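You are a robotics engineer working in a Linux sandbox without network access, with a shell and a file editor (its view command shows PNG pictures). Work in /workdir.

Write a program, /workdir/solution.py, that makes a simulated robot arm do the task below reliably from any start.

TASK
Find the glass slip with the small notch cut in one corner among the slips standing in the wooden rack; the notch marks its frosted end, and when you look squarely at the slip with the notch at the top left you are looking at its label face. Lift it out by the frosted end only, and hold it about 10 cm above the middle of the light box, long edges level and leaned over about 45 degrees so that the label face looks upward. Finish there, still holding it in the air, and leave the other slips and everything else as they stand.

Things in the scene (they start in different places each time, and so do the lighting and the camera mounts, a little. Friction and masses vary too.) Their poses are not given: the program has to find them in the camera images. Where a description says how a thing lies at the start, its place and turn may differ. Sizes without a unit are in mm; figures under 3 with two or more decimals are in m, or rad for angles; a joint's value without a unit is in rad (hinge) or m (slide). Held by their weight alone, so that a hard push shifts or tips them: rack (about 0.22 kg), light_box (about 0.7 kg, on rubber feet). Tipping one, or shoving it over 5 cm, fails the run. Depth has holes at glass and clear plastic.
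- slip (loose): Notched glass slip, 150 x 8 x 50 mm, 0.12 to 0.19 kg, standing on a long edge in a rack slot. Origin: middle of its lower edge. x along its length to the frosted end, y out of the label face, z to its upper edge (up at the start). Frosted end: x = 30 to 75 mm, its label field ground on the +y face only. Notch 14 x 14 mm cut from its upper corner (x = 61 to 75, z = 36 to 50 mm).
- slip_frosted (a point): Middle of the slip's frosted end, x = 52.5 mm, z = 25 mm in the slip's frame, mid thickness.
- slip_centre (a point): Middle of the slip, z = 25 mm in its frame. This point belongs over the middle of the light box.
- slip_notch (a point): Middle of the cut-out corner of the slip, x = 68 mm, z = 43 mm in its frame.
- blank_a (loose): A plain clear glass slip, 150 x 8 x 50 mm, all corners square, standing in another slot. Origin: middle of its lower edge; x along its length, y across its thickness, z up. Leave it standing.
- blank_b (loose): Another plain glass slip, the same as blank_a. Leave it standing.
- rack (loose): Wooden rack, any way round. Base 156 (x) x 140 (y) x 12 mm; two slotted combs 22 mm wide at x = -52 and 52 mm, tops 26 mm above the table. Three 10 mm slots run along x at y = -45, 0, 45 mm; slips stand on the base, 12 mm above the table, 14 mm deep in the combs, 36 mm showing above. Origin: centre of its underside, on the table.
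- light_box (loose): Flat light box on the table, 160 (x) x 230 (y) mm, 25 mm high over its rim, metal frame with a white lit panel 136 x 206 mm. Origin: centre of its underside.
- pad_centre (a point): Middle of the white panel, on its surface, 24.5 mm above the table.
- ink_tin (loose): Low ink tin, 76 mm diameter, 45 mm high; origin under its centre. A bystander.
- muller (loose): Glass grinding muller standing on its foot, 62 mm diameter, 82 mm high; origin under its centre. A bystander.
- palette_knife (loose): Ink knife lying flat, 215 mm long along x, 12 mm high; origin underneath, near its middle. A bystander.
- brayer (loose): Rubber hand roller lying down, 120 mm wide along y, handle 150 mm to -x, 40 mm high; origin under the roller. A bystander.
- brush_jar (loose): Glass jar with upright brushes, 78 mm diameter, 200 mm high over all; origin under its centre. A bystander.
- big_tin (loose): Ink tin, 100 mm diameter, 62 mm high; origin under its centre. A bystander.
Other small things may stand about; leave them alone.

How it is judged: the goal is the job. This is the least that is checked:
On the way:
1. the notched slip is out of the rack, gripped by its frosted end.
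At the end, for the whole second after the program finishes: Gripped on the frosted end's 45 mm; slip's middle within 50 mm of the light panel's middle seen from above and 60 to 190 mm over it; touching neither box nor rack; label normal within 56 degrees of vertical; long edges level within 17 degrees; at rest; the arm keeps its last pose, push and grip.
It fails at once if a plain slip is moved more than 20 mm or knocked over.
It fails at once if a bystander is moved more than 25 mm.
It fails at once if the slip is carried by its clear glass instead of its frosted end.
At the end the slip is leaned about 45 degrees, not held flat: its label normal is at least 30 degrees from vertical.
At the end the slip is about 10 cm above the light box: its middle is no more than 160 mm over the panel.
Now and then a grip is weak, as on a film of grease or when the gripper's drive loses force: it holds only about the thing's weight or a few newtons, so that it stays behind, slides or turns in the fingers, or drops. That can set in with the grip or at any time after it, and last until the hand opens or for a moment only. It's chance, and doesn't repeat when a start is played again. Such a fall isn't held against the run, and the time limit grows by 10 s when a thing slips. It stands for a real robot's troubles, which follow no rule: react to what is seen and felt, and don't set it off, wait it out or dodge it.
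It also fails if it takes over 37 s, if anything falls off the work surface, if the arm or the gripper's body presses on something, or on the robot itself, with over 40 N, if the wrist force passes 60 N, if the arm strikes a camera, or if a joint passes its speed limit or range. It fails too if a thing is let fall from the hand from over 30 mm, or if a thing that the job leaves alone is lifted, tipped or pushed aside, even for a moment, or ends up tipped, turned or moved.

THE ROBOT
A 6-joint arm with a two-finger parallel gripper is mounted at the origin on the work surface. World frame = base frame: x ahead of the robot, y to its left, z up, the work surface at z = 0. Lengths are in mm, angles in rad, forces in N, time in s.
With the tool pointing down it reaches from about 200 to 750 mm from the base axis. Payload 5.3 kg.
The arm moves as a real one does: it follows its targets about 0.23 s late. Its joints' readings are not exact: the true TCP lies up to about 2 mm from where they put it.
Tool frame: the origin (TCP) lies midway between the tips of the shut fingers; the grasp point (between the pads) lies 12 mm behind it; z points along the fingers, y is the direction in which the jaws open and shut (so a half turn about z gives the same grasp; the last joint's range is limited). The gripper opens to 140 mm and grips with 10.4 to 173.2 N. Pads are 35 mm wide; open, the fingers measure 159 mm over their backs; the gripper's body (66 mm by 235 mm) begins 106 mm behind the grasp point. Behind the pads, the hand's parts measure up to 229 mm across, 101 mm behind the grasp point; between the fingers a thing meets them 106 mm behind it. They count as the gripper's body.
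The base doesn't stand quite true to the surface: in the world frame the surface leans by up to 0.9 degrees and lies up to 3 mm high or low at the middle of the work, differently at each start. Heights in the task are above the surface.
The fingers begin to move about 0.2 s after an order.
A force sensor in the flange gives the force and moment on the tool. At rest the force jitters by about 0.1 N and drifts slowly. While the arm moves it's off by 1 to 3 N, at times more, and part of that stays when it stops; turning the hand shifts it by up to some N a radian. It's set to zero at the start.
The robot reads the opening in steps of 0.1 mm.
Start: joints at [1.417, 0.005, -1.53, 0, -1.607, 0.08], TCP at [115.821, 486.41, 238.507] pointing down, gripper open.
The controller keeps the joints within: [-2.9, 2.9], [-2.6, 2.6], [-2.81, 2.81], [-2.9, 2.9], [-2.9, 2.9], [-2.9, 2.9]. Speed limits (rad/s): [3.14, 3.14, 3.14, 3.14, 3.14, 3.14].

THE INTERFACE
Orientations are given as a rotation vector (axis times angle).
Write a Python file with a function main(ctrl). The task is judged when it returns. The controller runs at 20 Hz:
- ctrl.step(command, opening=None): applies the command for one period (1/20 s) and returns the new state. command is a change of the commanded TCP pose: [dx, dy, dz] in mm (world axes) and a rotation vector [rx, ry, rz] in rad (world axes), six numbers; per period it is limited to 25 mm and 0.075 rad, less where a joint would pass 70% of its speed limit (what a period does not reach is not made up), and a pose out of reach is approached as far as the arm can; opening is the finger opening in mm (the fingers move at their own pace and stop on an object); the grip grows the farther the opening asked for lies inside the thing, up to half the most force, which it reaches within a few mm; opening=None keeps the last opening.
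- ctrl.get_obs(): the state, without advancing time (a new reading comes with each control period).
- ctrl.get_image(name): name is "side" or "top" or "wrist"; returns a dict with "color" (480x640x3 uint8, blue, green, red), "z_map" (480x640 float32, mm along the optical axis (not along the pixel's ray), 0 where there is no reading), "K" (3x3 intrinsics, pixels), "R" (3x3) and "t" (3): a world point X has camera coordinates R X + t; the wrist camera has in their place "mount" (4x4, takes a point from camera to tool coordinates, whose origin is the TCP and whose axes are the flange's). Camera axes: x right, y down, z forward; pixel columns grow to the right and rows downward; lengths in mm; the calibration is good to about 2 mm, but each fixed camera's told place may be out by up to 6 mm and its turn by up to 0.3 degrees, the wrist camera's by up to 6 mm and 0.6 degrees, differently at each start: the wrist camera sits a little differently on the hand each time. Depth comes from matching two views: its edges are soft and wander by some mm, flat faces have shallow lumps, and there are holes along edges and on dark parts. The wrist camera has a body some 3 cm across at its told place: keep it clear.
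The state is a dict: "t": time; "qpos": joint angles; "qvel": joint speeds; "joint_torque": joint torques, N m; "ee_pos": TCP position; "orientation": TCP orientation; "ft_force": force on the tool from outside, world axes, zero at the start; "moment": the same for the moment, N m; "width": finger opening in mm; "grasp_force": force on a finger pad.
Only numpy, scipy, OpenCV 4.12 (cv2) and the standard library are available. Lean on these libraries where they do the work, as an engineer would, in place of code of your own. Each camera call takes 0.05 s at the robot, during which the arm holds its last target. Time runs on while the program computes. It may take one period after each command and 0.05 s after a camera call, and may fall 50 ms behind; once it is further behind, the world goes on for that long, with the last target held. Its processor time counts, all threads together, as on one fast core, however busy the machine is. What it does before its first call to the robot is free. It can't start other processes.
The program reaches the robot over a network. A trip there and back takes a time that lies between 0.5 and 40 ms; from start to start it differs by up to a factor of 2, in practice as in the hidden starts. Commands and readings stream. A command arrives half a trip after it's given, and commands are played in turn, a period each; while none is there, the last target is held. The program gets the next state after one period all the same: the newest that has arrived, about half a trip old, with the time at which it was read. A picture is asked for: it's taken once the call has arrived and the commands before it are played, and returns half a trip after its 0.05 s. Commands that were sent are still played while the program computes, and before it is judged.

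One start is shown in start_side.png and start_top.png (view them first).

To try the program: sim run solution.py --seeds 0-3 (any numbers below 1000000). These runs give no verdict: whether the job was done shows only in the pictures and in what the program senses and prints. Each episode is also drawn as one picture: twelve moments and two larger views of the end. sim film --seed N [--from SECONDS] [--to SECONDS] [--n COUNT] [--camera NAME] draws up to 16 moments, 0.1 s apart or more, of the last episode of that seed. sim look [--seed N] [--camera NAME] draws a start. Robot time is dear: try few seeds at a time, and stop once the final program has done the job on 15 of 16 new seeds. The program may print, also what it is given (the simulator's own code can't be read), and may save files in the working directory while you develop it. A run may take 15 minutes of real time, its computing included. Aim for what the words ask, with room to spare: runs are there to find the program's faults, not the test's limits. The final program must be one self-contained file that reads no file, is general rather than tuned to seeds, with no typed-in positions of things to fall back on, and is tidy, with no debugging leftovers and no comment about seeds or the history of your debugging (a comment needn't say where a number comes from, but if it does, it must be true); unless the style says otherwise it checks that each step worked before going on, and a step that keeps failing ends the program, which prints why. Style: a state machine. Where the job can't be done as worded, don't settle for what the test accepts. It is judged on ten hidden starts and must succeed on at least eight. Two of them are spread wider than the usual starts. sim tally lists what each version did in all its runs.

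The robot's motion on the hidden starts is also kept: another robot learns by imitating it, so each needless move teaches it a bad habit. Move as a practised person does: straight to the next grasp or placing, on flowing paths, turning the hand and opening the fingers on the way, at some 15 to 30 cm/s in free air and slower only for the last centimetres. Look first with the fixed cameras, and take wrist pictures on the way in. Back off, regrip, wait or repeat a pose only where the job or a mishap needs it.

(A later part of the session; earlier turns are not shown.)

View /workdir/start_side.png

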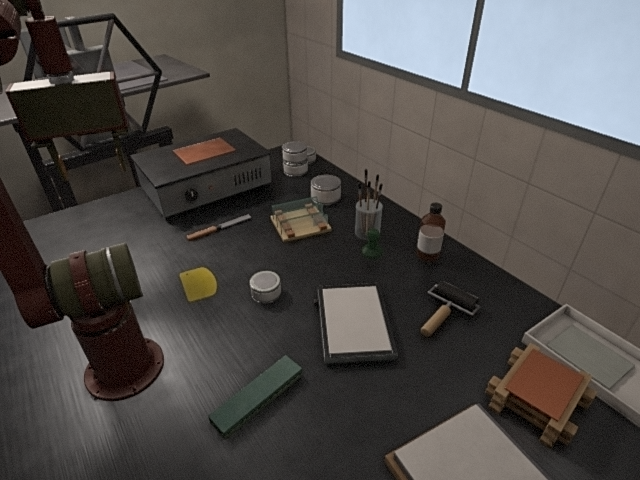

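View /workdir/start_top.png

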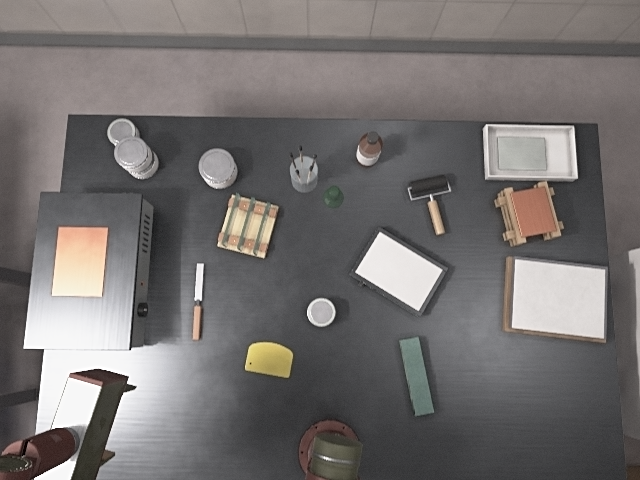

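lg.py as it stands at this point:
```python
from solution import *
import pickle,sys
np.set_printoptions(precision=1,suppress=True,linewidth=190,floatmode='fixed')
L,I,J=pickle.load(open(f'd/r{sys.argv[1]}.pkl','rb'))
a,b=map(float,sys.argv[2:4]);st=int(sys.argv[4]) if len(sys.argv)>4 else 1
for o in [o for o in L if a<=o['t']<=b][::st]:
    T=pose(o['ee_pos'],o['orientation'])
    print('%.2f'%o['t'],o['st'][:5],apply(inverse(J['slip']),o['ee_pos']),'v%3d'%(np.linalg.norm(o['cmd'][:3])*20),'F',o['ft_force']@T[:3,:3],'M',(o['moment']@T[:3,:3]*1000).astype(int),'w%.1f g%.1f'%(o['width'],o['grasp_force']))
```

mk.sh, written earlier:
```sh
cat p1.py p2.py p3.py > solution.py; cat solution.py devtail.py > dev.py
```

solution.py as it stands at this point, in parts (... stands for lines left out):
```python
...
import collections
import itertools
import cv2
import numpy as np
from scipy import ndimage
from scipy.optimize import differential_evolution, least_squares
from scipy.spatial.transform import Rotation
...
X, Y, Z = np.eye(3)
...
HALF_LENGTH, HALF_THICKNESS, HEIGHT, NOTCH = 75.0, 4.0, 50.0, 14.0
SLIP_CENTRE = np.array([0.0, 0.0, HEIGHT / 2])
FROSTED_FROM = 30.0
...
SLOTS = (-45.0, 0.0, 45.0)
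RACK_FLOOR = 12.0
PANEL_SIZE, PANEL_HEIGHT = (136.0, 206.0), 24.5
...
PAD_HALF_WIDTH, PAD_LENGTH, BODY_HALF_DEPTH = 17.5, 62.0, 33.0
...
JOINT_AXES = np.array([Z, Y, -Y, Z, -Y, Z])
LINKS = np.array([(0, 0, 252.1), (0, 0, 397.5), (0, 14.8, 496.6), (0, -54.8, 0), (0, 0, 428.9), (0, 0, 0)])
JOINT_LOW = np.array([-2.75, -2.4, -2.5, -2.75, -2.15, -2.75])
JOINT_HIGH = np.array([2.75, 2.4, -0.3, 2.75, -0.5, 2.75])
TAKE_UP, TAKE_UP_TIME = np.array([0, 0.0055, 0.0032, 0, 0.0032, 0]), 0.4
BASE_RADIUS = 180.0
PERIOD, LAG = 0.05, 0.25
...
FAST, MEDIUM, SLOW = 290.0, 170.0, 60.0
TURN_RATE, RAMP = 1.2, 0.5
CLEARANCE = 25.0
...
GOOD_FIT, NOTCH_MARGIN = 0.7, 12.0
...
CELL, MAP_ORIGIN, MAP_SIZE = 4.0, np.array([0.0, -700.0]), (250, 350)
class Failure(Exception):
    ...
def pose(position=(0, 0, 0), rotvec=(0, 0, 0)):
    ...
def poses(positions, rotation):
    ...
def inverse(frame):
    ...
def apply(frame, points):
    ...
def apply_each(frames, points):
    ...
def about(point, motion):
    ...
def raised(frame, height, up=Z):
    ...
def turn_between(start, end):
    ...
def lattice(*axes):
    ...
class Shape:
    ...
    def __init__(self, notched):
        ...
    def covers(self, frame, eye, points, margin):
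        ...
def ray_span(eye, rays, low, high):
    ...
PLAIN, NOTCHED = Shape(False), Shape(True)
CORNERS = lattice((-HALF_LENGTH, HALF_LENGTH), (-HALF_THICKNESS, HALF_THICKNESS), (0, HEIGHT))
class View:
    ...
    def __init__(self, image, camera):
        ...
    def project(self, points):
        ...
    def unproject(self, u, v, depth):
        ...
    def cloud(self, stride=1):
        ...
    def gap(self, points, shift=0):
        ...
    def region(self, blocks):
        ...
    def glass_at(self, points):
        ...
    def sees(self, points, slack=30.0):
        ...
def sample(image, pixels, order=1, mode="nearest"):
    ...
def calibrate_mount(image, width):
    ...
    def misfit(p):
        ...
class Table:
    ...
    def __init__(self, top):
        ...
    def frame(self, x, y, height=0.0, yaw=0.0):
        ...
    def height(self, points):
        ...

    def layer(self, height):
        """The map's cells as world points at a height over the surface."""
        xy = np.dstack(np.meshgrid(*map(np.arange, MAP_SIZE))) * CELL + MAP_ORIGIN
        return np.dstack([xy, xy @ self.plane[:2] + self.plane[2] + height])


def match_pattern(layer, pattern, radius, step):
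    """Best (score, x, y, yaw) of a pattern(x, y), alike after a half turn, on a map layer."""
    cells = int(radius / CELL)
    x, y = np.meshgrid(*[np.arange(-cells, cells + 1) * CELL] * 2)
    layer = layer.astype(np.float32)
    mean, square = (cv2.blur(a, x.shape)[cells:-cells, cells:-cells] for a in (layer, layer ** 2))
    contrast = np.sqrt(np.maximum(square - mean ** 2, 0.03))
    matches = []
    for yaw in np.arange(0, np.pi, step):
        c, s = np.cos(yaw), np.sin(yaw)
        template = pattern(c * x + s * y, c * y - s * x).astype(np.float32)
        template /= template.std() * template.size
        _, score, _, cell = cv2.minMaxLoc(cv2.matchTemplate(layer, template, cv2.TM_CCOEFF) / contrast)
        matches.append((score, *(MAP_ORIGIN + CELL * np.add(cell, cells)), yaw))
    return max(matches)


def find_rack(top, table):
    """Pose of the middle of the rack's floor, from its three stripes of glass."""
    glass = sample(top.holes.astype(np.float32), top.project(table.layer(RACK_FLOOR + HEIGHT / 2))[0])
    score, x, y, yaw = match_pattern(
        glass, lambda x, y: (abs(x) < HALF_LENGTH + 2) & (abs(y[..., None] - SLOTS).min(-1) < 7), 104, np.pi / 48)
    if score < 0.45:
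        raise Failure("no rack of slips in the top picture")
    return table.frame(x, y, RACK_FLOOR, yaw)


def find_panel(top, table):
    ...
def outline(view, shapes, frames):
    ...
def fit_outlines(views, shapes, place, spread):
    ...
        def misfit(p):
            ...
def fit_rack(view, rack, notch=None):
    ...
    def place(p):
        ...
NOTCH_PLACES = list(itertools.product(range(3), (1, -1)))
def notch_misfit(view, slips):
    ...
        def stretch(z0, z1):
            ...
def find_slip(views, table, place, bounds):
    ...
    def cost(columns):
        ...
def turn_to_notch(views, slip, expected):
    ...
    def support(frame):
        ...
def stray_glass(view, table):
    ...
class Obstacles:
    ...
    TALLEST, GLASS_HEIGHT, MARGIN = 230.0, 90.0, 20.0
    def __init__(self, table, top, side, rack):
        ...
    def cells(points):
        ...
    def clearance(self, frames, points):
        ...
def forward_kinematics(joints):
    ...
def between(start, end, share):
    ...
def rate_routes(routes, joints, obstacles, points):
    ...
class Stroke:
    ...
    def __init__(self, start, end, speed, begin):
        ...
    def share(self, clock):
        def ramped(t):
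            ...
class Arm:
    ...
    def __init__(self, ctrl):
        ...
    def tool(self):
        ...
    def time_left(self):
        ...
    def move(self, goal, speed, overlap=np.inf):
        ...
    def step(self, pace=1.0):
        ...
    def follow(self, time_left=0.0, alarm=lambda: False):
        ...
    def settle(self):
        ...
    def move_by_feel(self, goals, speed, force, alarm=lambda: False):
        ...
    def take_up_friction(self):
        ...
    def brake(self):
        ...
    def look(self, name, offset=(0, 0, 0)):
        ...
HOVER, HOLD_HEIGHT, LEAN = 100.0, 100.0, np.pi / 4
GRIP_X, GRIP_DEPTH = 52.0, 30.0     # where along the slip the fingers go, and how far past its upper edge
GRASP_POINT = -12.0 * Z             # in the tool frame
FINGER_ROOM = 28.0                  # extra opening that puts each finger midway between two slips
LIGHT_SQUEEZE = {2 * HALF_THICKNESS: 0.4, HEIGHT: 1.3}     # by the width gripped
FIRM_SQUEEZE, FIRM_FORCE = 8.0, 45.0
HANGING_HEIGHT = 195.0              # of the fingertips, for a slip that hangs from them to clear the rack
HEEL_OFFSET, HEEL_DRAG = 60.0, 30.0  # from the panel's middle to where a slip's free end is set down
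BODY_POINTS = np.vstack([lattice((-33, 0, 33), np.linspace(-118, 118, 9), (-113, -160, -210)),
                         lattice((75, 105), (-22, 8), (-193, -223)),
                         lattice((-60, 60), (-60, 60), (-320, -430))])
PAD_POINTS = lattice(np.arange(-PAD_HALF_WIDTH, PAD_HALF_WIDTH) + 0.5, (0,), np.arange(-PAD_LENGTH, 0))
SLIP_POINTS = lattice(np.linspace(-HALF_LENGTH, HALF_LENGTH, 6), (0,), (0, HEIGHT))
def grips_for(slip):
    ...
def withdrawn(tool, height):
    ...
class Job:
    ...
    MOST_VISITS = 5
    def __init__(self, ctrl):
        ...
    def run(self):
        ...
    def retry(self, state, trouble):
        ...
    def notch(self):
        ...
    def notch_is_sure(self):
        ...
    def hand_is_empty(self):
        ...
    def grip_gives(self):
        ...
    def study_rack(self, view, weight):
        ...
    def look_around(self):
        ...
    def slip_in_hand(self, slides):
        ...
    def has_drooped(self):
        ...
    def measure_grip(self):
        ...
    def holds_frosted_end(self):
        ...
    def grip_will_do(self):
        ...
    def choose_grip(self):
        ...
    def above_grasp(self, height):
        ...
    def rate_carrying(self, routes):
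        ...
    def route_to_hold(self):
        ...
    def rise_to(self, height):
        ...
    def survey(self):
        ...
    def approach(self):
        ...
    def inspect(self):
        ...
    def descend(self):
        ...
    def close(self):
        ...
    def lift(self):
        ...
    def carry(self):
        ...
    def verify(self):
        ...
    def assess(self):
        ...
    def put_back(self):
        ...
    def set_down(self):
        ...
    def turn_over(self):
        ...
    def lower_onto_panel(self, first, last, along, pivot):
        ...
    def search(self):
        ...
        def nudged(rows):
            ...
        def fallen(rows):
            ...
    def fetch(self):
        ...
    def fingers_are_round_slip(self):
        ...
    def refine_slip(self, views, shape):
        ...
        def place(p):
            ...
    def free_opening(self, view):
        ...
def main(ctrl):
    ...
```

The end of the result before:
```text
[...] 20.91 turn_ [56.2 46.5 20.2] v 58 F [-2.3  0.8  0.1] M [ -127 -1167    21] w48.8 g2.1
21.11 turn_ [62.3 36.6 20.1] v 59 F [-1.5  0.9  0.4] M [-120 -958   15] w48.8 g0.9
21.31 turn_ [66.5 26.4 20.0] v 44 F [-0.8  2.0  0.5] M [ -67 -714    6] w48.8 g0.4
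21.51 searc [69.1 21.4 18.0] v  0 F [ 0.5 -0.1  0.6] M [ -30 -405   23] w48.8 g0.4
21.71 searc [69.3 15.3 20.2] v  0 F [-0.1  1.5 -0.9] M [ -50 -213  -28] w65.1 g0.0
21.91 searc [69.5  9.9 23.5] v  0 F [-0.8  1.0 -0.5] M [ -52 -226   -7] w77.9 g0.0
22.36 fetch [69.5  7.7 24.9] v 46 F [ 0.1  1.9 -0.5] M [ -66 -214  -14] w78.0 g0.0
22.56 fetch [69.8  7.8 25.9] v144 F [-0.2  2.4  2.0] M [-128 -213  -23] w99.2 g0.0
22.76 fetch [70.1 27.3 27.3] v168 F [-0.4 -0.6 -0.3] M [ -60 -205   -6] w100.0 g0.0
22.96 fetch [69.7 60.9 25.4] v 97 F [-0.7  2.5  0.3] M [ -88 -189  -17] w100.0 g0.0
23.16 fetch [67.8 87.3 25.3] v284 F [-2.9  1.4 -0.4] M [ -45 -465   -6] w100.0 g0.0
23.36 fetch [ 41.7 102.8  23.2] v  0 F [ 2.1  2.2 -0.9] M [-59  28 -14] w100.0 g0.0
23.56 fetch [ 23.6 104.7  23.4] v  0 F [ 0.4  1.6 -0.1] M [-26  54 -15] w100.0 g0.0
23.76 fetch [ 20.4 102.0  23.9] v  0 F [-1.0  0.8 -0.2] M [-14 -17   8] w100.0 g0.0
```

```bash
cd /workdir; python3 lg.py 42558 26.6 28.3 1; sim film --seed 4 --from 17.5 --to 22.5 --n 12 --camera side; cp pics/$(ls -t pics | head -1) m.png
```

View /workdir/m.png

```text
26.61 fetch [47.2 -1.7 22.4] v  0 F [-0.5  1.3 -0.8] M [-64 -22 -17] w78.0 g0.0
26.66 fetch [47.2 -1.9 22.4] v  0 F [-0.2  1.1 -0.3] M [-55   1 -10] w78.0 g0.0
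26.71 fetch [47.2 -2.1 22.4] v  0 F [-0.1  1.1 -0.7] M [-43  14  -4] w78.0 g0.0
26.76 close [47.1 -2.2 22.3] v  0 F [-0.2  0.9 -0.4] M [-43   4 -11] w78.0 g0.0
26.81 close [47.1 -2.3 22.3] v  2 F [-0.0  0.7 -0.6] M [-54  11  -9] w78.0 g0.0
26.86 close [47.1 -2.3 22.3] v 16 F [-0.2  0.9 -0.8] M [-29   3  -9] w78.0 g0.0
26.91 close [47.2 -2.4 22.3] v 29 F [ 0.2  0.6 -0.7] M [-54  -2 -13] w78.0 g0.0
26.96 close [47.1 -2.3 22.3] v 29 F [ 0.1  0.7 -0.6] M [-21   9   4] w73.2 g0.0
27.01 close [47.0 -2.4 22.4] v 16 F [ 0.2  0.8 -0.4] M [-64   0  -8] w62.3 g0.0
27.06 close [46.7 -2.4 22.5] v  2 F [ 0.5  0.7 -1.1] M [-32  28  -3] w55.5 g0.0
27.11 close [46.6 -2.4 22.6] v  0 F [ 0.1  0.9 -1.1] M [-61  16 -13] w52.0 g0.0
27.16 close [46.6 -2.4 22.5] v  0 F [ 0.5  1.8 -1.3] M [-204    9   -6] w49.7 g30.6
27.21 close [46.6 -2.4 22.6] v  2 F [ 0.0  1.5 -1.5] M [-94 -19 -34] w49.0 g86.6
27.32 lift [46.6 -2.4 22.6] v 14 F [-0.2  1.2 -1.4] M [-78 -18 -38] w49.0 g86.6
27.37 lift [46.6 -2.4 22.6] v 20 F [ 0.2  1.4 -1.4] M [-84 -22 -52] w49.0 g86.6
27.42 lift [46.6 -2.4 22.6] v 10 F [-0.0  1.3 -1.4] M [-75 -17 -46] w49.0 g86.6
27.47 lift [46.6 -2.4 22.6] v 31 F [-0.0  1.2 -1.5] M [-91 -18 -36] w49.0 g86.6
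27.52 lift [46.6 -2.4 22.5] v 69 F [ 0.0  1.1 -1.6] M [-103  -26  -28] w49.0 g86.6
27.57 lift [46.6 -2.4 22.6] v 98 F [-0.1  0.4  0.4] M [  1 -73 -16] w49.0 g86.6
27.62 lift [46.8 -1.6 23.1] v123 F [-0.6  0.7  2.3] M [-65 -58 -12] w49.0 g86.6
27.67 lift [47.0  0.5 23.7] v144 F [-0.7  0.5  3.1] M [-11 -82 -14] w49.0 g86.6
27.72 lift [47.0  4.0 23.8] v160 F [-1.1  1.7  3.3] M [-58 -78 -15] w49.0 g86.6
27.77 lift [46.9  8.9 23.5] v168 F [-0.6  0.3  2.3] M [-51 -77   0] w49.0 g86.6
27.82 lift [46.8 14.8 23.2] v170 F [-1.2  1.4  1.0] M [-70 -71 -29] w49.0 g86.6
27.87 lift [46.7 21.6 22.9] v169 F [-1.0  1.0  0.8] M [-90 -29  -1] w49.2 g64.9
27.98 carry [46.4 39.2 22.1] v167 F [ 0.0  0.8 -1.1] M [-41   1 -21] w45.6 g0.0
28.03 carry [46.2 45.5 21.8] v119 F [-1.2  1.2  0.8] M [-64 -19  -2] w43.3 g0.0
28.08 carry [46.2 51.2 21.9] v 74 F [0.3 0.2 0.5] M [-25  -4  -1] w42.5 g0.0
28.13 carry [46.3 56.8 22.0] v 35 F [ 0.7  1.4 -0.2] M [-40   5 -15] w42.2 g0.0
28.18 asses [46.6 62.2 22.1] v  0 F [0.2 0.7 0.3] M [-66 -16 -20] w42.1 g0.0
28.23 asses [46.8 66.7 22.0] v  0 F [-0.2  1.0 -1.1] M [-82 -21  -8] w42.1 g0.0
28.28 asses [47.0 70.2 21.9] v  0 F [-0.8  1.4 -0.8] M [-81  -4 -20] w41.9 g0.0
picture: /workdir/pics/part_3_4.png
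```

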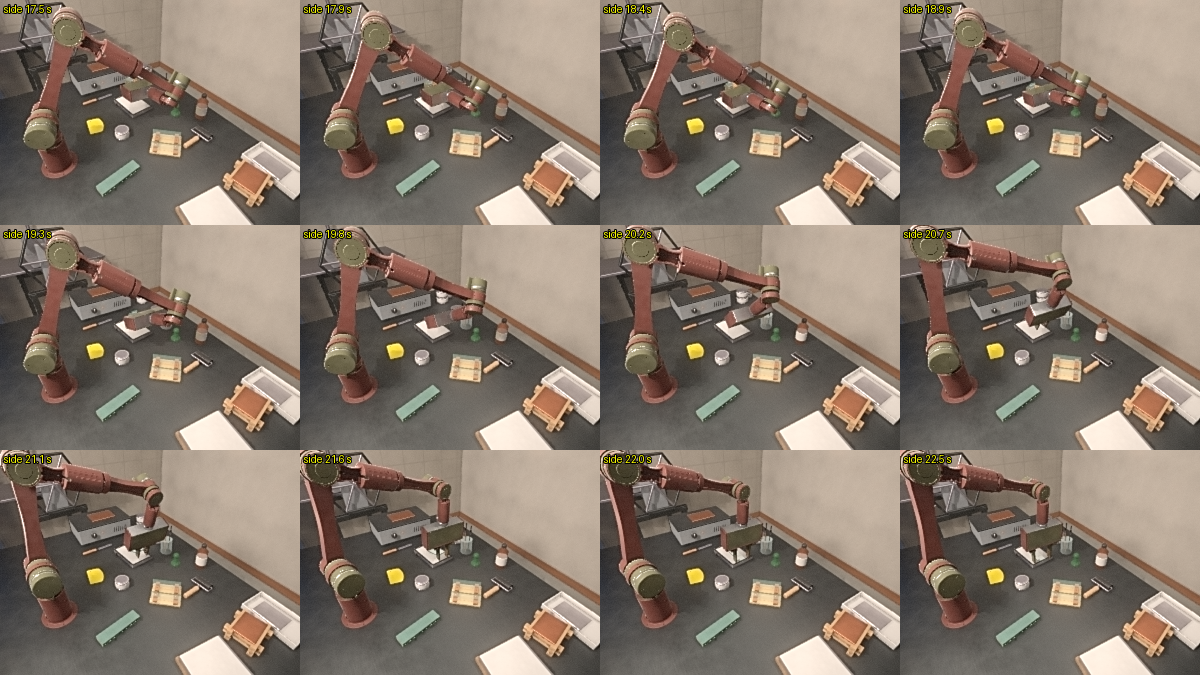

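```bash
cd /workdir; sh mk.sh; cat solution.py > sv.py; cat >> sv.py <<'E'
def main(ctrl):
    np.set_printoptions(precision=0,suppress=True,linewidth=170)
    mp=match_pattern;S=[]
    def m2(*a):
        r=mp(*a);S.append(round(r[0],2));return r
    globals()['match_pattern']=m2
    j=Job(ctrl);j.survey();j.choose_grip();g=j.above_grasp(0);s=j.arm.goal
    cl=lambda a,b,p:j.obstacles.clearance(np.array([between(a,b,x) for x in np.linspace(.05,1,30)]),p).min().round()
    c0=cl(s,j.above_grasp(100),lattice((-18,18),(-30,30),(0,)));c1=cl(g,g,BODY_POINTS)
    q=j.arm.state['qpos'][None];B=j.above_grasp(100)
    for x in np.linspace(0,1,40):
        T=between(s,B,x);F,Jc=forward_kinematics(q);q=q+np.linalg.solve(Jc[0],np.r_[(T-F[0])[:3,3],turn_between(F[0],T)])
    j.arm.goal=B;j.arm.state['qpos']=q[0];r=j.route_to_hold()
    print('R',S,list(j.rack_seen),j.rack[:2,3],j.panel[:2],j.misfit,'clear',c0,c1,cl(B,r[0],BODY_POINTS),cl(B,r[0],apply(inverse(j.grip),SLIP_POINTS)),len(r),'pitch %.2f'%j.grip[0,2])
E
sim run sv.py --seeds 100-119 | grep -e ' R ' -e Error -e Failure; sed -n '/-- the job/,$p' solution.py
```

```text
    R [0.93, 0.91] ['top', 'side'] [ 582. -183.] [520. 160.] [-24.  29.  27.   5.  25.   7.] clear -7.0 76.0 99.0 42.0 1 pitch 0.00
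    R [0.95, 0.88] ['top', 'side'] [ 538. -140.] [568. 252.] [ 23.  11.  21.  12. -15.  11.] clear 13.0 82.0 81.0 44.0 1 pitch 0.00
    R [0.95, 0.91] ['top', 'side'] [ 528. -271.] [472. 264.] [-26.  26.   6.  29.  14.  35.] clear 3.0 77.0 90.0 42.0 1 pitch 0.00
    R [0.92, 0.9] ['top', 'side'] [448. 256.] [ 560. -176.] [23. 23.  4. 16. -4. 13.] clear 3.0 89.0 108.0 54.0 1 pitch 0.00
    R [0.92, 0.87] ['top', 'side'] [554. 241.] [ 408. -148.] [ 18. -22.  13.   7.  18.   5.] clear -15.0 72.0 94.0 42.0 1 pitch 0.00
    R [0.95, 0.83] ['top', 'side'] [573. 249.] [ 520. -280.] [ 14.   7. -14.   8.  12.   9.] clear -19.0 79.0 89.0 39.0 1 pitch 0.00
    R [0.96, 0.88] ['top', 'side'] [ 560. -324.] [596.  68.] [ 31.  33. -26.   6.  29.  16.] clear 4.0 79.0 97.0 26.0 1 pitch 0.00
    R [0.95, 0.91] ['top', 'side'] [ 599. -277.] [576. 304.] [ 27.  32. -20.   7.  30.  13.] clear 11.0 84.0 49.0 50.0 1 pitch 0.00
    R [0.91, 0.83] ['top', 'side'] [ 441. -307.] [656. 204.] [ 27. -24.  25.  33.  27.  29.] clear 79.0 92.0 28.0 54.0 1 pitch 0.00
    R [0.94, 0.9] ['top', 'side'] [ 502. -166.] [584. 208.] [23. 29. -2. 31.  5. 30.] clear 8.0 80.0 119.0 42.0 1 pitch 0.00
    R [0.96, 0.92] ['top', 'side'] [ 633. -123.] [604. 312.] [-19.  12.  20.   6.  19.  16.] clear 15.0 92.0 61.0 23.0 1 pitch 0.00
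    R [0.95, 0.89] ['top', 'side'] [450. 192.] [ 476. -192.] [ 14.  11.  17. -10.  12.   5.] clear -2.0 90.0 60.0 32.0 1 pitch 0.00
    R [0.94, 0.92] ['top', 'side'] [558. 193.] [ 500. -216.] [ 17.   0.  19.  -1.  18. -19.] clear -10.0 80.0 99.0 41.0 1 pitch 0.00
    R [0.91, 0.86] ['top', 'side'] [499.  58.] [ 616. -172.] [ 17.   7. -14.   7.  13.  11.] clear 10.0 85.0 90.0 28.0 1 pitch 0.00
    R [0.94, 0.9] ['top', 'side'] [ 533. -216.] [544. 124.] [ 26.  20.  21.  22. -21.  21.] clear 10.0 84.0 98.0 33.0 1 pitch 0.00
    R [0.94, 0.84] ['top', 'side'] [ 580. -178.] [640. 296.] [ 25.  32.  26.   5. -20.   7.] clear 11.0 79.0 95.0 34.0 1 pitch 0.00
    R [0.94, 0.87] ['top', 'side'] [ 527. -254.] [636. 176.] [ 27.  28.  28.  24. -26.  24.] clear 5.0 91.0 91.0 43.0 1 pitch 0.00
    R [0.89, 0.89] ['top', 'side'] [507. 191.] [ 632. -200.] [13. -5. 14.  9. 14. 12.] clear -8.0 85.0 116.0 42.0 1 pitch 0.00
    R [0.95, 0.87] ['top', 'side'] [ 531. -273.] [592. 108.] [ 24. -29.  22.  33.  26.  35.] clear 66.0 79.0 108.0 45.0 1 pitch 0.00
    R [0.9, 0.83] ['top', 'side'] [653. 186.] [ 520. -184.] [18. 22. 18.  6. 17. -4.] clear -4.0 86.0 88.0 51.0 1 pitch 0.00
# ---------------------------------------------------------------- the job

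HOVER, HOLD_HEIGHT, LEAN = 100.0, 100.0, np.pi / 4
GRIP_X, GRIP_DEPTH = 52.0, 30.0     # where along the slip the fingers go, and how far past its upper edge
GRASP_POINT = -12.0 * Z             # in the tool frame
FINGER_ROOM = 28.0                  # extra opening that puts each finger midway between two slips
LIGHT_SQUEEZE = {2 * HALF_THICKNESS: 0.4, HEIGHT: 1.3}     # by the width gripped
FIRM_SQUEEZE, FIRM_FORCE = 8.0, 45.0
HANGING_HEIGHT = 195.0              # of the fingertips, for a slip that hangs from them to clear the rack
HEEL_OFFSET, HEEL_DRAG = 60.0, 30.0  # from the panel's middle to where a slip's free end is set down

BODY_POINTS = np.vstack([lattice((-33, 0, 33), np.linspace(-118, 118, 9), (-113, -160, -210)),
                         lattice((75, 105), (-22, 8), (-193, -223)),
                         lattice((-60, 60), (-60, 60), (-320, -430))])
PAD_POINTS = lattice(np.arange(-PAD_HALF_WIDTH, PAD_HALF_WIDTH) + 0.5, (0,), np.arange(-PAD_LENGTH, 0))
SLIP_POINTS = lattice(np.linspace(-HALF_LENGTH, HALF_LENGTH, 6), (0,), (0, HEIGHT))


def grips_for(slip):
    """The slip's width between the fingers, and the tool poses in its frame that grip its frosted end.

    The grips come in pairs a half turn apart, the best pair first. A standing slip is taken by its
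    faces; the hand may lean along it to avoid a tall neighbour. A lying slip is taken by its long
    edges; if its label is down, with the hand leaning far out, ready to turn it end over end.
    """
    label_up, edge_up = slip[2, 1:3]
    if abs(edge_up) > abs(label_up):
        width = 2 * HALF_THICKNESS
        square = pose((GRIP_X, 0, HEIGHT - GRIP_DEPTH), np.pi * X) if edge_up > 0 else pose((GRIP_X, 0, GRIP_DEPTH))
        grips = [square @ pose(-PAD_HALF_WIDTH * abs(pitch) * Z) @ about(GRASP_POINT, pose(rotvec=pitch * Y))
                 for pitch in (0, -0.25, 0.25)]
    else:
        width, up = HEIGHT, np.sign(label_up)
        square = pose((GRIP_X, up * (1 - HALF_THICKNESS), HEIGHT / 2), up * np.pi / 2 * X)
        grips = [square] if up > 0 else [square @ pose(rotvec=pitch * Y) @ pose(-PAD_HALF_WIDTH * X)
                                         for pitch in (-0.8, -0.6, -0.4)]
    return width, [grip @ pose(rotvec=turn * Z) for grip in grips for turn in (0, np.pi)]


def withdrawn(tool, height):
    """A tool pose drawn up in the plane between its pads."""
    return raised(tool, height, Z - tool[2, 1] * tool[:3, 1])


class Job:
    """The state machine: each state is a method that returns the next state, or None at the end.

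    survey -> approach -> descend -> close -> lift -> carry -> verify
    If the notch is in doubt: approach -> inspect -> approach.
    If the grip gives: assess -> carry, or assess -> [put_back | set_down] -> search -> fetch -> close.
    If the slip fell label down: lift -> turn_over -> search.
    """

    MOST_VISITS = 5

    def __init__(self, ctrl):
        self.arm = Arm(ctrl)
        self.trouble = ""
        self.table = self.obstacles = self.panel = None
        self.rack = self.slip = self.blanks = None      # self.slip is where the notched slip last rested
        self.misfit = np.zeros(len(NOTCH_PLACES))
        self.rack_seen, self.offsets, self.other_glass = {}, {}, {}     # by fixed camera
        self.grip = self.width = None                   # tool pose in the slip's frame, width gripped
        self.grasp = None                               # tool pose at which the fingers closed
        self.mishaps = 0                                # since the fingers closed

    def run(self):
        visits = collections.Counter()
        state = self.survey
        while state:
            visits[state.__name__] += 1
            if visits[state.__name__] > self.MOST_VISITS:
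                raise Failure(f"{state.__name__} keeps failing: {self.trouble}")
            state = state()

    def retry(self, state, trouble):
        print(f"{trouble}; next: {state.__name__}")
        self.trouble = trouble
        return state

    # What is seen and felt.

    @property
    def notch(self):
        return NOTCH_PLACES[np.argmin(self.misfit)] if self.misfit.any() else None

    def notch_is_sure(self):
        best, second = np.sort(self.misfit)[:2]
        return best < NOTCH_MARGIN / 2 and second - best >= NOTCH_MARGIN

    def hand_is_empty(self):
        excess = self.arm.state["width"] - self.width
        return abs(excess) > 4 or (excess < -0.25 and self.arm.state["grasp_force"] < 0.5)

    def grip_gives(self):
        return self.hand_is_empty() or self.arm.state["grasp_force"] < FIRM_FORCE

    def study_rack(self, view, weight):
        """Update the rack, the notch's place and the slips' poses from a view, if it shows them well."""
        rack, slips, quality = fit_rack(view, self.rack, self.notch)
        if quality < GOOD_FIT:
            return False
        self.misfit += weight * notch_misfit(view, slips)
        slot, end = NOTCH_PLACES[np.argmin(self.misfit)]
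        self.slip = slips.pop(slot) @ pose(rotvec=np.pi * (end < 0) * Z)
        self.rack, self.blanks = rack, slips
        return True

    def look_around(self):
        """Top, side and wrist views, with the holes that other glass accounts for set aside."""
        views = []
        for name in ("top", "side", "wrist"):
            view = self.arm.look(name, self.offsets.get(name, (0, 0, 0)))
            other = view.region([apply(blank, CORNERS) for blank in self.blanks]) | self.other_glass.get(name, 0)
            view.unexplained &= 1 - cv2.dilate(other, np.ones((3, 3), np.uint8))
            views.append(view)
        return views

    def slip_in_hand(self, slides):
        """The slip's poses after it slides between the pads by rows of (x, z, turn)."""
        x, z, turn = np.transpose(slides)
        motion = poses(np.outer(x, X) + np.outer(z, Z), Rotation.from_rotvec(np.outer(turn, Y)))
        return self.arm.tool @ about(GRASP_POINT, motion) @ inverse(self.grip)

    def has_drooped(self):
        """Whether the wrist camera sees the slip turned down from where it was gripped."""
        view = self.arm.look("wrist")
        tool = view.camera @ inverse(self.arm.mount)
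        costs = []
        for droop in (0, 0.03, 0.12, 0.18, 0.25, 0.35, 0.5):
            turn = about(GRASP_POINT, pose(rotvec=droop * np.sign(self.grip[0, 0]) * Y))
            slip = tool @ turn @ inverse(self.grip)
            gaps = view.gap(apply(slip, outline(view, [NOTCHED], [slip])[0]))
            costs.append(np.minimum(abs(gaps), 8).mean() if len(gaps) else np.inf)
        return min(costs[2:]) + 0.2 < min(costs[:2])

    def measure_grip(self):
        """Update where the slip sits in the hand. Returns whether the cameras could tell."""
        views = self.look_around()
        slide, quality = fit_outlines(views, [NOTCHED], lambda p: self.slip_in_hand([p]), (3, 3, 0.1))
        slip = self.slip_in_hand([slide])[0]
        free_end = apply(slip, lattice((-65, -45, -25), (0,), (12, 25, 38)))
        if quality < GOOD_FIT or sum(view.glass_at(free_end).sum() for view in views[:2]) < 0:
            sense = np.sign(self.grip[0, 0])
            slip = find_slip(views, self.table, self.slip_in_hand,
                             [(-30, 30), (-15, 45), sorted((-0.3 * sense, 2 * sense))])
        if slip is not None:
            self.grip = inverse(slip) @ self.arm.tool
        return slip is not None

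    def holds_frosted_end(self):
        """Whether the pads have a fair patch of the slip between them, well within its frosted end."""
        pad = apply(self.grip, PAD_POINTS)
        patch = pad[np.all((pad >= CORNERS[0]) & (pad <= CORNERS[-1]), axis=1)]
        least_area = 20 if self.width == HEIGHT else 300
        return len(patch) > least_area and patch[:, 0].mean() > FROSTED_FROM + 12

    def grip_will_do(self):
        """Whether a grip that gave once is firm again and still fit for the job."""
        return (self.mishaps < 2 and not self.grip_gives() and self.holds_frosted_end()
                and self.route_to_hold() is not None)

    # Planning.

    def choose_grip(self):
        self.width, grips = grips_for(self.slip)
        routes = [(self.arm.goal, withdrawn(self.slip @ grip, HOVER), self.slip @ grip) for grip in grips]
        cost = rate_routes(routes, self.arm.state["qpos"], self.obstacles, BODY_POINTS)
        cost += 3 * (np.arange(len(grips)) // 2)
        if np.isinf(cost.min()):
            raise Failure("the slip is out of reach")
        self.grip = grips[np.argmin(cost)]

    def above_grasp(self, height):
        return withdrawn(self.slip @ self.grip, height)

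    def rate_carrying(self, routes):
        points = np.vstack([BODY_POINTS, apply(inverse(self.grip), SLIP_POINTS)])
        return rate_routes(routes, self.arm.state["qpos"], self.obstacles, points)

    def route_to_hold(self):
        """The shortest clear way to show the slip over the panel, as tool poses; None if there is none."""
        start = self.arm.goal
        holds = [pose(self.panel + HOLD_HEIGHT * Z, yaw * Z) @ pose(rotvec=roll * X) @ pose(-SLIP_CENTRE) @ self.grip
                 for yaw in np.arange(24) * np.pi / 12 for roll in (LEAN, np.pi - LEAN)]
        holds = [hold for hold in holds if hold[2, 2] < -0.55]
        if not holds:
            return None
        middles = [between(start, hold, 0.5) for hold in holds]
        detours = [raised(pose(-0.2 * middle[:3, 3] * (1, 1, 0)) @ middle, 50) for middle in middles]
        routes = [(start, via, hold) for via, hold in zip(middles + detours, holds + holds)]
        cost = self.rate_carrying(routes)
        cost[len(holds):] += 1
        best = np.argmin(cost)
        if np.isinf(cost[best]):
            return None
        return routes[best][2:] if best < len(holds) else routes[best][1:]

    def rise_to(self, height):
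        """Start straight up, if need be, until the fingertips are a height over the table."""
        missing = height - self.table.height(self.arm.goal[:3, 3])
        if missing > 5:
            self.arm.move(raised(self.arm.goal, missing), MEDIUM)

    # The states of an undisturbed run.

    def survey(self):
        """Find the table, the light box, the rack and the likely notch with the fixed cameras."""
        views = {name: self.arm.look(name) for name in ("top", "side", "wrist")}
        self.table = Table(views["top"])
        self.panel = find_panel(views["top"], self.table)
        self.rack = find_rack(views["top"], self.table)
        for name in ("top", "side"):
            if self.study_rack(views[name], 1.0):
                self.rack_seen[name] = self.rack[:3, 3]
            elif name == "top":
                return self.retry(self.survey, "the glass in the top picture does not match three slips")
            own = cv2.dilate(views[name].region([apply(self.slip, CORNERS)]), np.ones((5, 5), np.uint8))
            self.other_glass[name] = views[name].holes & (1 - own)
        self.obstacles = Obstacles(self.table, views["top"], views["side"], self.rack)
        return self.approach

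    def approach(self):
        """Go over the frosted end, and confirm the notch with the wrist camera on the way in."""
        arm, notch = self.arm, self.notch
        self.choose_grip()
        arm.opening = self.width + FINGER_ROOM
        arm.move(self.above_grasp(HOVER), FAST)
        for time_left in (0.45, 0.2, 0.0):
            arm.follow(time_left)
            if self.study_rack(arm.look("wrist"), 0.5) and self.notch_is_sure():
                if notch != self.notch:
                    return self.retry(self.approach, "the notch is not where it seemed from afar")
                arm.move(self.above_grasp(HOVER), SLOW)
                return self.descend
        return self.retry(self.inspect, "the notch is not clear")

    def inspect(self):
        """Look at the rack from one side, where the slips' corners stand out."""
        arm = self.arm
        over = self.rack @ pose(190 * Z, np.pi * (X if arm.goal[:3, 0] @ self.rack[:3, 0] > 0 else Y))
        side = np.copysign(100, apply(inverse(over), arm.goal[:3, 3])[1])
        for y in (side, -side):
            arm.move(over @ pose((-55, y, 0)), FAST)
            arm.settle()
            if self.study_rack(arm.look("wrist"), 1.0) and self.notch_is_sure():
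                return self.approach
        raise Failure("no notch can be made out on any slip")

    def descend(self):
        """Go down between the slips, with a last correction from close by."""
        arm, notch = self.arm, self.notch
        arm.move(self.above_grasp(0), MEDIUM, overlap=0.4)
        arm.follow(0.4)
        if not self.study_rack(arm.look("wrist"), 0.25) or notch != self.notch:
            arm.brake()
            self.rise_to(HOVER + RACK_FLOOR)
            arm.follow()
            return self.retry(self.inspect, "the slips look different from close by")
        arm.move(self.above_grasp(0), SLOW)
        arm.follow()
        self.offsets = {name: self.rack[:3, 3] - seen for name, seen in self.rack_seen.items()}
        self.panel += self.offsets["top"] * (1, 1, 0)
        rise = self.table.height(self.rack[:3, 3]) - RACK_FLOOR
        self.table.plane[2] += rise
        self.panel[2] += rise
        return self.close

    def close(self):
        """Bring the pads gently onto the slip once the hand is centred on it, then squeeze."""
        arm = self.arm
        self.grasp, self.mishaps = arm.goal, 0
        arm.opening = min(arm.opening, self.width + 9)
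        for _ in range(10):
            arm.step()
            if np.all(abs(apply(inverse(arm.goal), arm.state["ee_pos"])) < (2, 0.8, 3.5)):
                break
        arm.take_up_friction()
        for room in (4, 1.5, 0, -2, -5) + (-FIRM_SQUEEZE,) * 12:
            arm.opening = self.width + room
            arm.step()
            if room == -FIRM_SQUEEZE and not self.grip_gives():
                break
        else:
            return self.retry(self.search, "the fingers got no firm grip")
        view = arm.look("wrist")
        in_hand = inverse(arm.tool) @ self.slip
        shift, quality = fit_outlines([view], [NOTCHED], lambda p: [arm.tool @ pose(p) @ in_hand], (3, 2, 0.1))
        self.grip = inverse(pose(shift) @ in_hand if quality >= GOOD_FIT else in_hand)
        if not self.holds_frosted_end():
            return self.retry(self.search, "the grip is off the frosted end")
        return self.lift

    def lift(self):
        """Draw the slip straight up, and see that all of it comes along before going sideways."""
        arm = self.arm
        arm.move(raised(arm.goal, HOVER, self.rack[:3, 2]), MEDIUM)
        if not arm.follow(0.5, self.grip_gives) or self.has_drooped():
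            return self.retry(self.assess, "the grip gave on lifting")
        return self.turn_over if self.slip[2, 1] < -0.7 else self.carry

    def carry(self):
        """Take the slip over the panel, leaning it on the way."""
        route = self.route_to_hold()
        if route is None:
            return self.retry(self.set_down, "with this grip the slip cannot be shown over the light box")
        for goal in route:
            self.arm.move(goal, FAST, overlap=RAMP)
        if not self.arm.follow(alarm=self.grip_gives):
            return self.retry(self.assess, "the grip gave on the way")
        return self.verify

    def verify(self):
        """Check by sight and feel that the slip is held as asked."""
        self.arm.settle()
        if self.grip_gives() or not self.measure_grip() or not self.holds_frosted_end():
            return self.retry(self.assess, "the slip has moved in the fingers")
        slip = self.arm.tool @ inverse(self.grip)
        off = np.linalg.norm(apply(slip, SLIP_CENTRE) - self.panel - HOLD_HEIGHT * Z)
        if off > 20 or abs(slip[2, 0]) > 0.1 or abs(np.arccos(slip[2, 1]) - LEAN) > 0.1:
            return self.retry(self.assess, "the slip is not in its place")
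        self.arm.step()
        if self.grip_gives():
            return self.retry(self.assess, "the grip gave at the end")
        print("Done: the notched slip is held over the light box, label up.")
        return None

    # The states after a mishap.

    def assess(self):
        """Stop, and choose the remedy by what is left in the hand."""
        arm = self.arm
        self.mishaps += 1
        arm.brake()
        arm.settle()
        if self.hand_is_empty():
            return self.search
        if not self.grip_gives() and self.measure_grip() and self.grip_will_do():
            lowest = self.table.height(apply(arm.tool @ inverse(self.grip), CORNERS)).min()
            self.rise_to(self.table.height(arm.goal[:3, 3]) + RACK_FLOOR + HEIGHT + CLEARANCE - lowest)
            return self.carry if arm.follow(0.2, self.grip_gives) else self.assess
        x, y, height = (arm.goal - self.grasp)[:3, 3]
        if np.hypot(x, y) > 6:
            return self.set_down
        return self.put_back if height > 6 else self.search

    def put_back(self):
        """Lower the slip the way it came, in a light grip that lets it settle level."""
        arm = self.arm
        arm.opening = self.width - LIGHT_SQUEEZE[self.width]
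        above = raised(self.grasp, (arm.goal - self.grasp)[2, 3], self.rack[:3, 2])
        arm.move_by_feel([above, raised(self.grasp, 3)], SLOW, 10, self.hand_is_empty)
        if (arm.tool - self.grasp)[2, 3] > GRIP_DEPTH and not self.hand_is_empty():
            arm.opening = self.width - FIRM_SQUEEZE
            return self.retry(self.set_down, "the slip does not go back")
        return self.search

    def set_down(self):
        """Take a badly held slip to the light panel, rest its low end there and lower the other."""
        arm = self.arm
        sense = np.sign((inverse(self.slip) @ self.grasp)[0, 0])
        self.rise_to(HANGING_HEIGHT)
        # Leaned, the slip wedges between the pads, shows to the top camera, and would fall label up.
        lean = pose(rotvec=0.5 * sense * X)
        overs = [self.table.frame(*self.panel[:2], HANGING_HEIGHT, yaw) @ pose(rotvec=np.pi * X) @ lean
                 for yaw in np.arange(16) * np.pi / 8]
        cost = rate_routes([(arm.goal, over) for over in overs], arm.state["qpos"], self.obstacles, BODY_POINTS)
        arm.move(overs[np.argmin(cost)], FAST, overlap=0.25)
        arm.follow(alarm=self.hand_is_empty)
        arm.settle()
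        measured = not self.hand_is_empty() and self.measure_grip()
        if self.hand_is_empty():
            return self.retry(self.search, "the slip dropped")
        if not measured:
            return self.retry(self.set_down, "the slip cannot be made out in the hand")
        if self.grip_will_do():
            return self.carry
        upright = arm.goal @ inverse(lean)
        droop = np.arctan2(self.grip[0, 2], sense * self.grip[0, 0])
        tipped = upright @ pose(rotvec=sense * np.clip(droop - 0.7, 0, 0.6) * Y)
        self.lower_onto_panel(tipped, upright, sense * upright[:3, 0], GRASP_POINT)
        return self.search

    def turn_over(self):
        """Swing a slip that lay label down past upright, and lay it on the light panel label up."""
        arm = self.arm
        self.rise_to(HANGING_HEIGHT)
        options = list(itertools.product((1.05, 1.2, 1.35), np.arange(16) * np.pi / 8))
        places = [self.table.frame(*self.panel[:2], PANEL_HEIGHT + 40, yaw) for _, yaw in options]
        lying = pose(rotvec=np.pi / 2 * X) @ pose(HALF_LENGTH * X - SLIP_CENTRE) @ self.grip
        goals = [place @ pose(-HEEL_OFFSET * X, -slope * Y) @ lying for place, (slope, _) in zip(places, options)]
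        cost = self.rate_carrying([(arm.goal, goal) for goal in goals])
        cost += [10 * slope + 100 * max(goal[2, 2] + 0.15, 0) for goal, (slope, _) in zip(goals, options)]
        if np.isinf(cost.min()):
            raise Failure("the slip has fallen label down where the arm cannot turn it over")
        place = places[np.argmin(cost)]
        arm.move(goals[np.argmin(cost)], FAST, overlap=RAMP)
        if arm.follow(alarm=self.hand_is_empty):
            upright = place @ pose(rotvec=np.pi * (Y if arm.goal[:3, 1] @ place[:3, 1] > 0 else X))
            self.lower_onto_panel(arm.goal, upright, place[:3, 0], apply(inverse(self.grip), SLIP_CENTRE + GRIP_X * X))
        return self.search

    def lower_onto_panel(self, first, last, along, pivot):
        """Rest the slip's free end on the panel and lower the held end until it points along a direction.

        The slip turns about a pivot between the pads while the hand turns from one orientation to another.
        The free end is dragged a little, since it would jam if pushed.
        """
        arm, slip = self.arm, first @ inverse(self.grip)
        heel = min(apply(slip, CORNERS[CORNERS[:, 0] < 0]), key=lambda corner: corner @ (Z - along))
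        heel -= first[:3, 1] * apply(inverse(first), heel)[1]
        turn = Rotation.align_vectors([along], [slip[:3, 0]])[0].as_rotvec()
        path = []
        for share in np.linspace(0, 1, 5):
            lowering = pose(self.panel + (HEEL_DRAG * (share > 0) - HEEL_OFFSET) * along, share * turn) @ pose(-heel)
            tool = between(first, last, share)
            tool[:3, 3] += apply(lowering @ first, pivot) - apply(tool, pivot)
            tool[2, 3] = max(tool[2, 3], self.panel[2] + 4)
            path.append(tool)
        arm.move(raised(path[0], 5), MEDIUM)
        if arm.follow(alarm=self.hand_is_empty):
            arm.opening = self.width - LIGHT_SQUEEZE[self.width]
            arm.move_by_feel(path[1:], SLOW, 20, self.hand_is_empty)
        if (arm.tool - path[-1])[2, 3] > 30 and not self.hand_is_empty():
            raise Failure("the slip cannot be set down without letting it fall")
        self.slip = lowering @ slip

    def search(self):
        """Open the hand and find the slip: where it last rested, or wherever new glass shows."""
        arm = self.arm
        arm.opening = self.width + FINGER_ROOM
        arm.follow()
        for _ in range(9):
            arm.step()
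        arm.settle()
        views = self.look_around()

        def nudged(rows):
            return self.slip @ about(SLIP_CENTRE, poses(rows[:, :3], Rotation.from_rotvec(rows[:, 3:])))

        def fallen(rows):
            return poses(rows[:, :3], Rotation.from_euler("xyz", rows[:, 3:])) @ pose(-SLIP_CENTRE)

        families = [(nudged, [(-a, a) for a in (50, 4, 4, 0.03, 0.03, 0.05)])]
        for x, y in stray_glass(views[0], self.table):
            z = self.table.frame(x, y)[2, 3]
            families.append((fallen, [(x - 70, x + 70), (y - 70, y + 70), (z, z + 80),
                                      (-0.3, np.pi - 0.3), (-0.6, 0.6), (0, np.pi)]))
        for place, bounds in families:
            slip = find_slip(views, self.table, place, bounds)
            if slip is not None:
                self.slip = turn_to_notch(views, slip, self.slip)
                return self.fetch
        # Swing the arm about its base, out of the top camera's way.
        self.rise_to(Obstacles.TALLEST)
        arm.move(pose(rotvec=0.5 * Z) @ arm.goal, FAST, overlap=RAMP)
        return self.retry(self.search, "the slip is not in sight")

    def fetch(self):
        """Bring the open fingers round the frosted end of a slip that has come to rest somewhere."""
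        arm = self.arm
        if not self.fingers_are_round_slip():
            self.rise_to(self.table.height(self.slip[:3, 3]) + HOVER)
            along = self.slip[:3, 0] * np.sign(self.slip[:3, 0] @ arm.goal[:3, 0])
            over = pose(apply(self.slip, SLIP_CENTRE), np.arctan2(along[1], along[0]) * Z)
            arm.move(over @ pose((-25, 0, HOVER), np.pi * X), FAST, overlap=0.25)
            arm.opening = 2 * HEIGHT
            arm.settle()
            views = self.look_around()
            self.refine_slip(views, PLAIN)
            self.slip = turn_to_notch(views, self.slip, self.slip)
            if not self.refine_slip(views, NOTCHED):
                return self.retry(self.search, "the slip looks different from close by")
            self.choose_grip()
            arm.opening = self.free_opening(views[2])
            arm.move(self.above_grasp(HOVER / 2), MEDIUM)
            arm.settle()
            self.refine_slip(self.look_around(), NOTCHED)
        arm.move_by_feel([self.above_grasp(0)], SLOW, 7)
        if np.linalg.norm((arm.tool - self.above_grasp(0))[:3, 3]) > 6:
            self.rise_to(HOVER + RACK_FLOOR)
            return self.retry(self.search, "the fingers met something on the way to the slip")
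        return self.close

    def fingers_are_round_slip(self):
        """Whether a grip is only a short slide away; if so, it becomes the grip."""
        if abs(self.slip[2, 1]) > 0.2:
            return False
        width, grips = grips_for(self.slip)
        for grip in grips:
            step = inverse(self.arm.goal) @ self.slip @ grip
            if np.all(abs(step[:3, 3]) < (20, 4, 60)) and np.linalg.norm(turn_between(pose(), step)) < 0.1:
                self.width, self.grip = width, grip
                return True
        return False

    def refine_slip(self, views, shape):
        """Refit a resting slip. If it lies flat, the surface under it gives its tilt and height."""
        start, spread = self.slip, (5, 5, 5, 0.1, 0.1, 0.1)
        points = views[2].cloud(2)
        support = points[np.all(abs(apply(inverse(start), points) - SLIP_CENTRE) < (90, 14, 45), axis=1)]
        if abs(start[2, 1]) > np.cos(0.14) and len(support) > 200:
            centre, normal = apply(start, SLIP_CENTRE), np.sign(start[2, 1]) * start[:3, 1]
            rise = np.median(self.table.height(support)) + HALF_THICKNESS - self.table.height(centre)
            start = about(centre, pose(rise * Z, np.cross(normal, self.rack[:3, 2]))) @ start
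            spread = (5, 0.01, 5, 1e-4, 0.1, 1e-4)

        def place(p):
            return [start @ about(SLIP_CENTRE, pose(p[:3], p[3:]))]

        p, quality = fit_outlines(views, [shape], place, spread)
        if quality >= GOOD_FIT:
            self.slip = place(p)[0]
        return quality >= GOOD_FIT

    def free_opening(self, view):
        """The widest useful opening at which the fingers pass whatever stands beside the slip."""
        points = view.cloud(2)
        points = points[apply(inverse(self.arm.tool), points)[:, 2] > HOVER / 3]
        points = np.vstack([points] + [apply(blank, PLAIN.edges) for blank in self.blanks])
        x, y, z = apply(inverse(self.above_grasp(0)), points).T
        beside = abs(y[(abs(x) < PAD_HALF_WIDTH + 2) & (z < -5) & (z > -PAD_LENGTH)])
        for opening in self.width + np.array([FINGER_ROOM, 16, 7]):
            if np.sum((beside > opening / 2 - 2) & (beside < opening / 2 + 12)) < 8:
                return float(opening)
        raise Failure("there is no room for the fingers beside the fallen slip")


def main(ctrl):
    try:
        Job(ctrl).run()
    except Failure as failure:
        print("Stopped:", failure)
```

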